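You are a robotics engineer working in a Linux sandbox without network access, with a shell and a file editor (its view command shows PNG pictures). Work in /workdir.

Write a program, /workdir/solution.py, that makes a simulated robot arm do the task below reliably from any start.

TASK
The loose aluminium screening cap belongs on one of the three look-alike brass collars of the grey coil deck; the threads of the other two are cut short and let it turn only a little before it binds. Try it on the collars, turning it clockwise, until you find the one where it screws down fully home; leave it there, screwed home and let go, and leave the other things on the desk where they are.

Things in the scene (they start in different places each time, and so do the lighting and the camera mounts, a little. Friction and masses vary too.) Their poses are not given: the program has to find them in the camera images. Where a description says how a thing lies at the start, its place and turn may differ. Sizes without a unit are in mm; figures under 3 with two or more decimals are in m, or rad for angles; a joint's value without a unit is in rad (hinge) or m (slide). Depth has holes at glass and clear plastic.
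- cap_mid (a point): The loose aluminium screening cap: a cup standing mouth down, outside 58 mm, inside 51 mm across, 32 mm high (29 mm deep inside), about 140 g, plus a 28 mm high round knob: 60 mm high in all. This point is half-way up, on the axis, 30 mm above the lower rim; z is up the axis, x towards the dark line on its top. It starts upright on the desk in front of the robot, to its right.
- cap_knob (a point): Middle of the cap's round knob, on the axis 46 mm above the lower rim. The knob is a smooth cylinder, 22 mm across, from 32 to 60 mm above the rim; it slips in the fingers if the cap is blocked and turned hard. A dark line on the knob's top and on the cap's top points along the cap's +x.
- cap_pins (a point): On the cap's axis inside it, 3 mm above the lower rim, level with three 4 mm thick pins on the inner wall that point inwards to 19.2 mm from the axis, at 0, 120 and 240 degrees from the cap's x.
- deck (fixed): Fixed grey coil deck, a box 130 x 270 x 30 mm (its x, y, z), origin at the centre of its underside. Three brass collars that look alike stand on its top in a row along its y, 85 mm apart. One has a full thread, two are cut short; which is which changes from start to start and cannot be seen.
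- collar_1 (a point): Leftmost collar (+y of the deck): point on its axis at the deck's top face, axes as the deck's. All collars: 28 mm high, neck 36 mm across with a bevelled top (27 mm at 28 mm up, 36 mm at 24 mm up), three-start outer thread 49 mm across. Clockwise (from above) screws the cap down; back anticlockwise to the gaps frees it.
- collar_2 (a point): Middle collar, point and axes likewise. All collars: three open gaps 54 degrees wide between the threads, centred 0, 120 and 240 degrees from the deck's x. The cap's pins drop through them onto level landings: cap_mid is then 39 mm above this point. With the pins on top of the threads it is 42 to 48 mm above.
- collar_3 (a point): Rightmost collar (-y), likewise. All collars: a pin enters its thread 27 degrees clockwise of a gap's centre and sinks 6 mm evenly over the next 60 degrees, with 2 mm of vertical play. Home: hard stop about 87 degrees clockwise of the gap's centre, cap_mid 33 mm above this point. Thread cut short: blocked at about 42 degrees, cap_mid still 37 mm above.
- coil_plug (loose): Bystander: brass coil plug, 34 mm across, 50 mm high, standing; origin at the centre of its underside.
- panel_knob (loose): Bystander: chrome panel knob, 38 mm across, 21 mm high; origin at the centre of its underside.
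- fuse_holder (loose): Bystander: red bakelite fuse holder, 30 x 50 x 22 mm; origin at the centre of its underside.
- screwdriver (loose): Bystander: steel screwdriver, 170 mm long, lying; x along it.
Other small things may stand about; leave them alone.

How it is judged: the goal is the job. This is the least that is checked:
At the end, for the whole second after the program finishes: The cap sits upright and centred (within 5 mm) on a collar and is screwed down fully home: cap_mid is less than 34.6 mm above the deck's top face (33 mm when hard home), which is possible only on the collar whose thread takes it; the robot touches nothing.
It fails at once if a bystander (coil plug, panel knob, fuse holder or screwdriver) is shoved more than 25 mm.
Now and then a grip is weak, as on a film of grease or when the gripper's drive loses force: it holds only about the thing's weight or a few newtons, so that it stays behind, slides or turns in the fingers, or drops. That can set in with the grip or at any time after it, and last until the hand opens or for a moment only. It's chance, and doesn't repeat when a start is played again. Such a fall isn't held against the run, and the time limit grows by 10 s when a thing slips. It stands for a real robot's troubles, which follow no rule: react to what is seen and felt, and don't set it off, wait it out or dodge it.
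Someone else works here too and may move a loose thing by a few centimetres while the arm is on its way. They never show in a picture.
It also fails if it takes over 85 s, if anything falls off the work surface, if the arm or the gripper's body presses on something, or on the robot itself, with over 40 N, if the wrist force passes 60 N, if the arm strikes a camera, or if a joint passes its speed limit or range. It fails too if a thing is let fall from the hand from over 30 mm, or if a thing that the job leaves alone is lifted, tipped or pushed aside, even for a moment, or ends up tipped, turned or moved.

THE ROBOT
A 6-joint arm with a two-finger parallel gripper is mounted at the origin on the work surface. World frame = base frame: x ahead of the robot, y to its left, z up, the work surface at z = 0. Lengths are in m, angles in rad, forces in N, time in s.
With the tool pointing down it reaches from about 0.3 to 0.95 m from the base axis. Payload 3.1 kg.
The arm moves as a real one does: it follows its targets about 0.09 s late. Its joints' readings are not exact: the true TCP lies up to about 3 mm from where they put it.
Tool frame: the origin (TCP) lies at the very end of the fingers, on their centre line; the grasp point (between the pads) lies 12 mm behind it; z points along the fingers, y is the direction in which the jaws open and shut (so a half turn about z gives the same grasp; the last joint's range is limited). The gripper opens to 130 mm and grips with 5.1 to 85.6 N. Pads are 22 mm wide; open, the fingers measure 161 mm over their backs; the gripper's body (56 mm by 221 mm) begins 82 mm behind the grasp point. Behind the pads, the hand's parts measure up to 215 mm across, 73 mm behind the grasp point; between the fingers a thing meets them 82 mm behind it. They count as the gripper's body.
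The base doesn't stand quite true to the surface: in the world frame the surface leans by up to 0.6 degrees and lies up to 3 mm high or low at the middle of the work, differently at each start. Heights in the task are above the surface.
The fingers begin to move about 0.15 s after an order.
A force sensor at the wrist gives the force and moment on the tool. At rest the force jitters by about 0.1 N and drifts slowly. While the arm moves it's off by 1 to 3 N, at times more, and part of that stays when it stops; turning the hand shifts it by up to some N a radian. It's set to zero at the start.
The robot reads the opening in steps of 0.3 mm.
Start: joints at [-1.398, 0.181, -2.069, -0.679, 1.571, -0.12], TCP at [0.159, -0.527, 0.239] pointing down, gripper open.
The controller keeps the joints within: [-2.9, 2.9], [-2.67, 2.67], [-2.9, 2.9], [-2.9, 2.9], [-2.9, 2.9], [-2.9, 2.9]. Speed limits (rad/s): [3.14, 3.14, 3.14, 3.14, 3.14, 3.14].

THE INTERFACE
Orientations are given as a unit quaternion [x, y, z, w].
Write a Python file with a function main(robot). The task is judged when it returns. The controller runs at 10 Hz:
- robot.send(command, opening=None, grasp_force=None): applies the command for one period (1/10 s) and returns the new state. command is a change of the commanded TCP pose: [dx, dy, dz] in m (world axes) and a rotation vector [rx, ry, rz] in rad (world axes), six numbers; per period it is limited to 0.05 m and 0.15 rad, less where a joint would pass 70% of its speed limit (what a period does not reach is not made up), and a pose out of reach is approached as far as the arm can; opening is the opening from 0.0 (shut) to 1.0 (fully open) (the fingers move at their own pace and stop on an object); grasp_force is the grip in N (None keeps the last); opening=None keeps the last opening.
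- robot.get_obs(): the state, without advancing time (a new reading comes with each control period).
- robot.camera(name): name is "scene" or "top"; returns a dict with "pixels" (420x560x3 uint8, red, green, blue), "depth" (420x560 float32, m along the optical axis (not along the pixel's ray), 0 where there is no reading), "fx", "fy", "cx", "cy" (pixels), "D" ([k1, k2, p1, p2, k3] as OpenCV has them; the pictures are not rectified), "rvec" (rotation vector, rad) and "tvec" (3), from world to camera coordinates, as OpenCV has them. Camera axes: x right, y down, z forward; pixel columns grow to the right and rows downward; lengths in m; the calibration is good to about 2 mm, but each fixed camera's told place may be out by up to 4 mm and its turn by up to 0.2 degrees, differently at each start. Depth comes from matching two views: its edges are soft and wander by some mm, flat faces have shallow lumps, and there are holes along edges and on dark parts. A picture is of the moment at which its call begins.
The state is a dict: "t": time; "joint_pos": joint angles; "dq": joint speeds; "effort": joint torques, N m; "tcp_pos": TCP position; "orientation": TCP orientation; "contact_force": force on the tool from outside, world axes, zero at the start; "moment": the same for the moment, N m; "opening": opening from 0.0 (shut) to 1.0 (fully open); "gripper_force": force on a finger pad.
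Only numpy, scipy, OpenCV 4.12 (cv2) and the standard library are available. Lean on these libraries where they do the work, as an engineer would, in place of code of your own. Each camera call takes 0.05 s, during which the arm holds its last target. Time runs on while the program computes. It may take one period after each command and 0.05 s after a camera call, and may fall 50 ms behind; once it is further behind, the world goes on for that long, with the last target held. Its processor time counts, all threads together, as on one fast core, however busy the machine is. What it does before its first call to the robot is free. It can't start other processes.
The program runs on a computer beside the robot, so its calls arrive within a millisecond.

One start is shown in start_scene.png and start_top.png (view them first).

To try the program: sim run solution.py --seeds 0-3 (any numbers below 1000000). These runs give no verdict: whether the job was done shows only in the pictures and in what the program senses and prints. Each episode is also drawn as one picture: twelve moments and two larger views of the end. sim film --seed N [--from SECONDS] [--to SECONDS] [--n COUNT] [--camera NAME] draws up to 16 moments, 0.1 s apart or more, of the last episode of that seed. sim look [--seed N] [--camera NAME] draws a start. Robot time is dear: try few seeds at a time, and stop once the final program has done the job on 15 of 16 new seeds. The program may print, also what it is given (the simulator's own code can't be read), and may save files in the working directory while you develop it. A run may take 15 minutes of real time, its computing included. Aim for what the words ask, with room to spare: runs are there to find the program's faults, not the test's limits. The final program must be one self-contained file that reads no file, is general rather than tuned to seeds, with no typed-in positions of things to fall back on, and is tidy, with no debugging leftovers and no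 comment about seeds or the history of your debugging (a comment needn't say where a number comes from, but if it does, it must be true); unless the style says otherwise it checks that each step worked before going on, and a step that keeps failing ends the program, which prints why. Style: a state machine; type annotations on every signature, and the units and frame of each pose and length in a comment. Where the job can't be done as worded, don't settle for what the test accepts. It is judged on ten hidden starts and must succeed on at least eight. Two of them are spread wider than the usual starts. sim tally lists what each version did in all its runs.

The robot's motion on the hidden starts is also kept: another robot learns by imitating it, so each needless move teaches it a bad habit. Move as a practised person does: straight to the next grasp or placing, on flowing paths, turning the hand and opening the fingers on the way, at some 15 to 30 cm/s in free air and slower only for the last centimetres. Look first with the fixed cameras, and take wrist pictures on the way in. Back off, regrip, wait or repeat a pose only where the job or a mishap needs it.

View /workdir/start_scene.png

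View /workdir/start_top.png

```bash
cd /workdir; ls -la; sim --help; sim run --help; sim look --help; sim film --help; nproc
```

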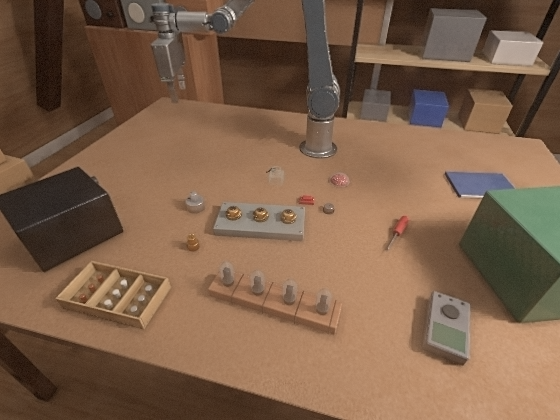

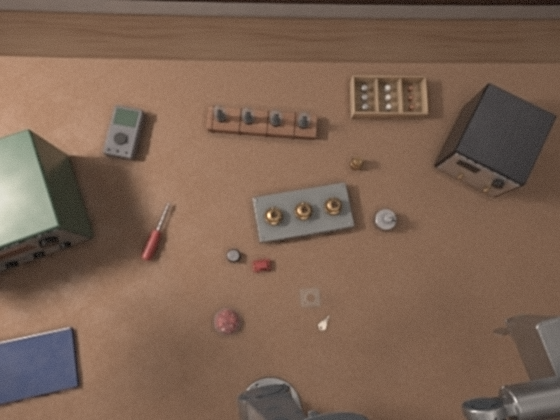

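```text
total 636
drwxr-xr-x  3 agent agent   4096 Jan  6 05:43 .
drwxr-xr-x 23 root  root    4096 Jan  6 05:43 ..
drwxr-xr-x  2 agent agent   4096 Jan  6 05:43 pics
-rw-r--r--  1 agent agent 323491 Jan  1  1970 start_scene.png
-rw-r--r--  1 agent agent 313646 Jan  1  1970 start_top.png
usage: sim [-h] {run,look,film,tally} ...

positional arguments:
  {run,look,film,tally}

options:
  -h, --help            show this help message and exit
usage: sim run [-h] [--seeds SEEDS] [--film] program

positional arguments:
  program

options:
  -h, --help     show this help message and exit
  --seeds SEEDS
  --film
usage: sim look [-h] [--seed SEED] [--camera CAMERA]

options:
  -h, --help       show this help message and exit
  --seed SEED
  --camera CAMERA
usage: sim film [-h] [--seed SEED] [--from START] [--to STOP] [--n N]
                [--camera CAMERA]

options:
  -h, --help       show this help message and exit
  --seed SEED
  --from START
  --to STOP
  --n N
  --camera CAMERA
4
```

```bash
cd /workdir; mkdir -p data; cat > grab.py <<'E'
import pickle, time, os, glob
import numpy as np
def main(robot):
    o=robot.get_obs()
    d={'obs':o,'top':[robot.camera('top') for _ in range(4)],'scene':[robot.camera('scene') for _ in range(4)]}
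    n=len(glob.glob('/workdir/data/*.pkl'))
    tag='%.5f'%d['top'][0]['tvec'][0]
    pickle.dump(d,open('/workdir/data/s%s.pkl'%tag,'wb'))
    print(tag,o)
    for k in('top','scene'):
        print({a:b for a,b in d[k][0].items() if a not in('pixels','depth')})
E
sim run grab.py --seeds 0-5; ls data pics; which python python3; python3 -c "import cv2,scipy;print(cv2.__version__); import matplotlib"
```

```text
seed 0: ran (1.7 s)
  peaks (forces smoothed over 0.04 s; joint_speed as a share of its limit): {'wrist_N': 0.02, 'joint_speed': 0.0}
  printed:
    -0.02775 {'t': 0.0, 'joint_pos': array([-1.39760222,  0.18080282, -2.06936778, -0.67669666,  1.57078424,
           -0.1201066 ]), 'dq': array([ 0.0013917 , -0.00102332, -0.00238458, -0.00147862, -0.00223917,
            0.00022417]), 'effort': array([-1.39357603e-02, -2.62522054e+01,  1.85738930e+01, -4.49523465e+00,
            2.60176272e-01,  1.36087552e-02]), 'tcp_pos': array([ 0.15891475, -0.52585433,  0.23797807]), 'orientation': array([ 0.80284222, -0.59619006, -0.00097563, -0.00091684]), 'contact_force': array([0., 0., 0.]), 'moment': array([-6.37246636e-05, -8.96626376e-04,  5.42378620e-04]), 'gripper_force': 0.0, 'opening': 1.000651940481669}
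    {'fx': 421.4905926521842, 'fy': 421.4905926521842, 'cx': 281.345456961415, 'cy': 212.629519099834, 'D': array([0.03464691, 0.        , 0.        , 0.        , 0.        ]), 'rvec': array([ 2.13612298, -2.1108622 ,  0.18751053]), 'tvec': array([-0.02774558,  0.50581899,  1.12459364])}
    {'fx': 325.6302890116619, 'fy': 325.6302890116619, 'cx': 281.4402469093959, 'cy': 208.46956120515043, 'D': array([0.02373379, 0.        , 0.        , 0.        , 0.        ]), 'rvec': array([ 1.51479765,  1.89921103, -0.89338867]), 'tvec': array([ 0.13277163, -0.26043375,  1.41110995])}
seed 1: ran (1.7 s)
  peaks (forces smoothed over 0.04 s; joint_speed as a share of its limit): {'wrist_N': 0.29, 'joint_speed': 0.0}
  printed:
    -0.04074 {'t': 0.0, 'joint_pos': array([-1.39959047,  0.18484692, -2.0734759 , -0.67684163,  1.56823902,
           -0.12008842]), 'dq': array([-0.00053324,  0.00288042, -0.00501191,  0.00172559,  0.00315041,
            0.00240702]), 'effort': array([  0.14448803, -21.89344521,  14.64184906,  -4.38540844,
             0.1620024 ,   0.03165483]), 'tcp_pos': array([ 0.15693167, -0.52440328,  0.23391847]), 'orientation': array([ 0.80223639, -0.59698123, -0.00475368, -0.00275293]), 'contact_force': array([0., 0., 0.]), 'moment': array([0.01039241, 0.00692787, 0.00391597]), 'gripper_force': 0.0, 'opening': 1.000651940481669}
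    {'fx': 421.4905926521842, 'fy': 421.4905926521842, 'cx': 281.345456961415, 'cy': 212.629519099834, 'D': array([0.03464691, 0.        , 0.        , 0.        , 0.        ]), 'rvec': array([ 2.15797632, -2.12190935,  0.22136251]), 'tvec': array([-0.04074493,  0.51047539,  1.10595956])}
    {'fx': 325.6302890116619, 'fy': 325.6302890116619, 'cx': 281.4402469093959, 'cy': 208.46956120515043, 'D': array([0.02373379, 0.        , 0.        , 0.        , 0.        ]), 'rvec': array([ 1.52824311,  1.93346801, -0.9098279 ]), 'tvec': array([ 0.15102783, -0.29255923,  1.39187496])}
seed 2: ran (1.7 s)
  peaks (forces smoothed over 0.04 s; joint_speed as a share of its limit): {'wrist_N': 0.02, 'joint_speed': 0.0}
  printed:
    0.00395 {'t': 0.0, 'joint_pos': array([-1.39659822,  0.1808148 , -2.06937708, -0.67669908,  1.57236776,
           -0.12006118]), 'dq': array([-0.00085886, -0.00132485,  0.00240936,  0.00129015,  0.00187356,
           -0.00209603]), 'effort': array([-6.50444753e-02, -2.62995337e+01,  1.85832204e+01, -4.49678745e+00,
            2.35694799e-01, -2.44968905e-02]), 'tcp_pos': array([ 0.1598235 , -0.52562367,  0.23796801]), 'orientation': array([ 8.03126977e-01, -5.95805861e-01, -4.38452729e-04, -1.49761387e-03]), 'contact_force': array([0., 0., 0.]), 'moment': array([-0.00015954,  0.00150979,  0.00113852]), 'gripper_force': 0.0, 'opening': 1.000651940481669}
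    {'fx': 421.4905926521842, 'fy': 421.4905926521842, 'cx': 281.345456961415, 'cy': 212.629519099834, 'D': array([0.03464691, 0.        , 0.        , 0.        , 0.        ]), 'rvec': array([ 2.10790781, -2.10944658,  0.1537726 ]), 'tvec': array([0.00394836, 0.49898726, 1.10449619])}
    {'fx': 325.6302890116619, 'fy': 325.6302890116619, 'cx': 281.4402469093959, 'cy': 208.46956120515043, 'D': array([0.02373379, 0.        , 0.        , 0.        , 0.        ]), 'rvec': array([ 1.48884626,  1.92808119, -0.89247735]), 'tvec': array([ 0.13100781, -0.2547396 ,  1.38732946])}
seed 3: ran (1.7 s)
  peaks (forces smoothed over 0.04 s; joint_speed as a share of its limit): {'wrist_N': 0.3, 'joint_speed': 0.0}
  printed:
    -0.03291 {'t': 0.0, 'joint_pos': array([-1.39812836,  0.18485547, -2.07347653, -0.67683271,  1.57353007,
           -0.12007273]), 'dq': array([-0.00158037,  0.00374473, -0.00183018,  0.00378863, -0.0005137 ,
           -0.00141396]), 'effort': array([-2.11731826e+00, -2.19942970e+01,  1.46103176e+01, -4.35175423e+00,
            8.13506587e-02, -4.86709521e-03]), 'tcp_pos': array([ 0.15897295, -0.52394836,  0.23391198]), 'orientation': array([ 0.80265936, -0.59641215, -0.00294148, -0.00467482]), 'contact_force': array([0., 0., 0.]), 'moment': array([-0.00818137,  0.00128143,  0.00623686]), 'gripper_force': 0.0, 'opening': 1.000651940481669}
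    {'fx': 421.4905926521842, 'fy': 421.4905926521842, 'cx': 281.345456961415, 'cy': 212.629519099834, 'D': array([0.03464691, 0.        , 0.        , 0.        , 0.        ]), 'rvec': array([ 2.15391971, -2.12356275,  0.1519585 ]), 'tvec': array([-0.03290768,  0.4865736 ,  1.14642814])}
    {'fx': 325.6302890116619, 'fy': 325.6302890116619, 'cx': 281.4402469093959, 'cy': 208.46956120515043, 'D': array([0.02373379, 0.        , 0.        , 0.        , 0.        ]), 'rvec': array([ 1.49195061,  1.93100673, -0.92666323]), 'tvec': array([ 0.16106784, -0.24699412,  1.39742708])}
seed 4: ran (1.7 s)
  peaks (forces smoothed over 0.04 s; joint_speed as a share of its limit): {'wrist_N': 0.3, 'joint_speed': 0.0}
  printed:
    -0.01840 {'t': 0.0, 'joint_pos': array([-1.39958138,  0.18485027, -2.0734712 , -0.67682035,  1.56829649,
           -0.12009758]), 'dq': array([-0.00064019,  0.00299121, -0.00322175,  0.0013487 , -0.00182613,
            0.00052939]), 'effort': array([ 1.60465311e-01, -2.19891603e+01,  1.46009922e+01, -4.37561820e+00,
            7.15102028e-02, -1.85921627e-02]), 'tcp_pos': array([ 0.15694977, -0.52439643,  0.23391477]), 'orientation': array([ 0.80224174, -0.59697402, -0.00474112, -0.00278062]), 'contact_force': array([0., 0., 0.]), 'moment': array([ 0.00145131, -0.00271443,  0.01270222]), 'gripper_force': 0.0, 'opening': 1.000651940481669}
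    {'fx': 421.4905926521842, 'fy': 421.4905926521842, 'cx': 281.345456961415, 'cy': 212.629519099834, 'D': array([0.03464691, 0.        , 0.        , 0.        , 0.        ]), 'rvec': array([ 2.10131156, -2.15649824,  0.18751785]), 'tvec': array([-0.01840329,  0.5265766 ,  1.13231881])}
    {'fx': 325.6302890116619, 'fy': 325.6302890116619, 'cx': 281.4402469093959, 'cy': 208.46956120515043, 'D': array([0.02373379, 0.        , 0.        , 0.        , 0.        ]), 'rvec': array([ 1.46187885,  1.8754449 , -0.94566203]), 'tvec': array([ 0.13944159, -0.20136294,  1.42993119])}
seed 5: ran (1.7 s)
  peaks (forces smoothed over 0.04 s; joint_speed as a share of its limit): {'wrist_N': 0.02, 'joint_speed': 0.0}
  printed:
    -0.02868 {'t': 0.0, 'joint_pos': array([-1.39811245,  0.18480499, -2.06938641, -0.67676203,  1.57077873,
           -0.12009501]), 'dq': array([ 0.00047886,  0.00314867, -0.00111655, -0.00230269,  0.00087463,
           -0.0001384 ]), 'effort': array([-1.88908700e+00, -2.18571308e+01,  1.85190844e+01, -4.44052281e+00,
            2.43365885e-01,  1.58185632e-02]), 'tcp_pos': array([ 0.15864368, -0.52592751,  0.23579918]), 'orientation': array([ 0.80268295, -0.59639674, -0.00241203, -0.00227628]), 'contact_force': array([0., 0., 0.]), 'moment': array([-0.0122245 , -0.00429949, -0.00104292]), 'gripper_force': 0.0, 'opening': 1.000651940481669}
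    {'fx': 421.4905926521842, 'fy': 421.4905926521842, 'cx': 281.345456961415, 'cy': 212.629519099834, 'D': array([0.03464691, 0.        , 0.        , 0.        , 0.        ]), 'rvec': array([ 2.12422221, -2.13652844,  0.1812352 ]), 'tvec': array([-0.02867996,  0.50188676,  1.14001762])}
    {'fx': 325.6302890116619, 'fy': 325.6302890116619, 'cx': 281.4402469093959, 'cy': 208.46956120515043, 'D': array([0.02373379, 0.        , 0.        , 0.        , 0.        ]), 'rvec': array([ 1.48368121,  1.91113757, -0.92575319]), 'tvec': array([ 0.15680105, -0.24478805,  1.42064473])}
6 run
data:
s-0.01840.pkl
s-0.02775.pkl
s-0.02868.pkl
s-0.03291.pkl
s-0.04074.pkl
s0.00395.pkl

pics:
/bin/python
/bin/python3
4.12.0
Traceback (most recent call last):
  File "<string>", line 1, in <module>
    import cv2,scipy;print(cv2.__version__); import matplotlib
                                             ^^^^^^^^^^^^^^^^^
ModuleNotFoundError: No module named 'matplotlib'
```

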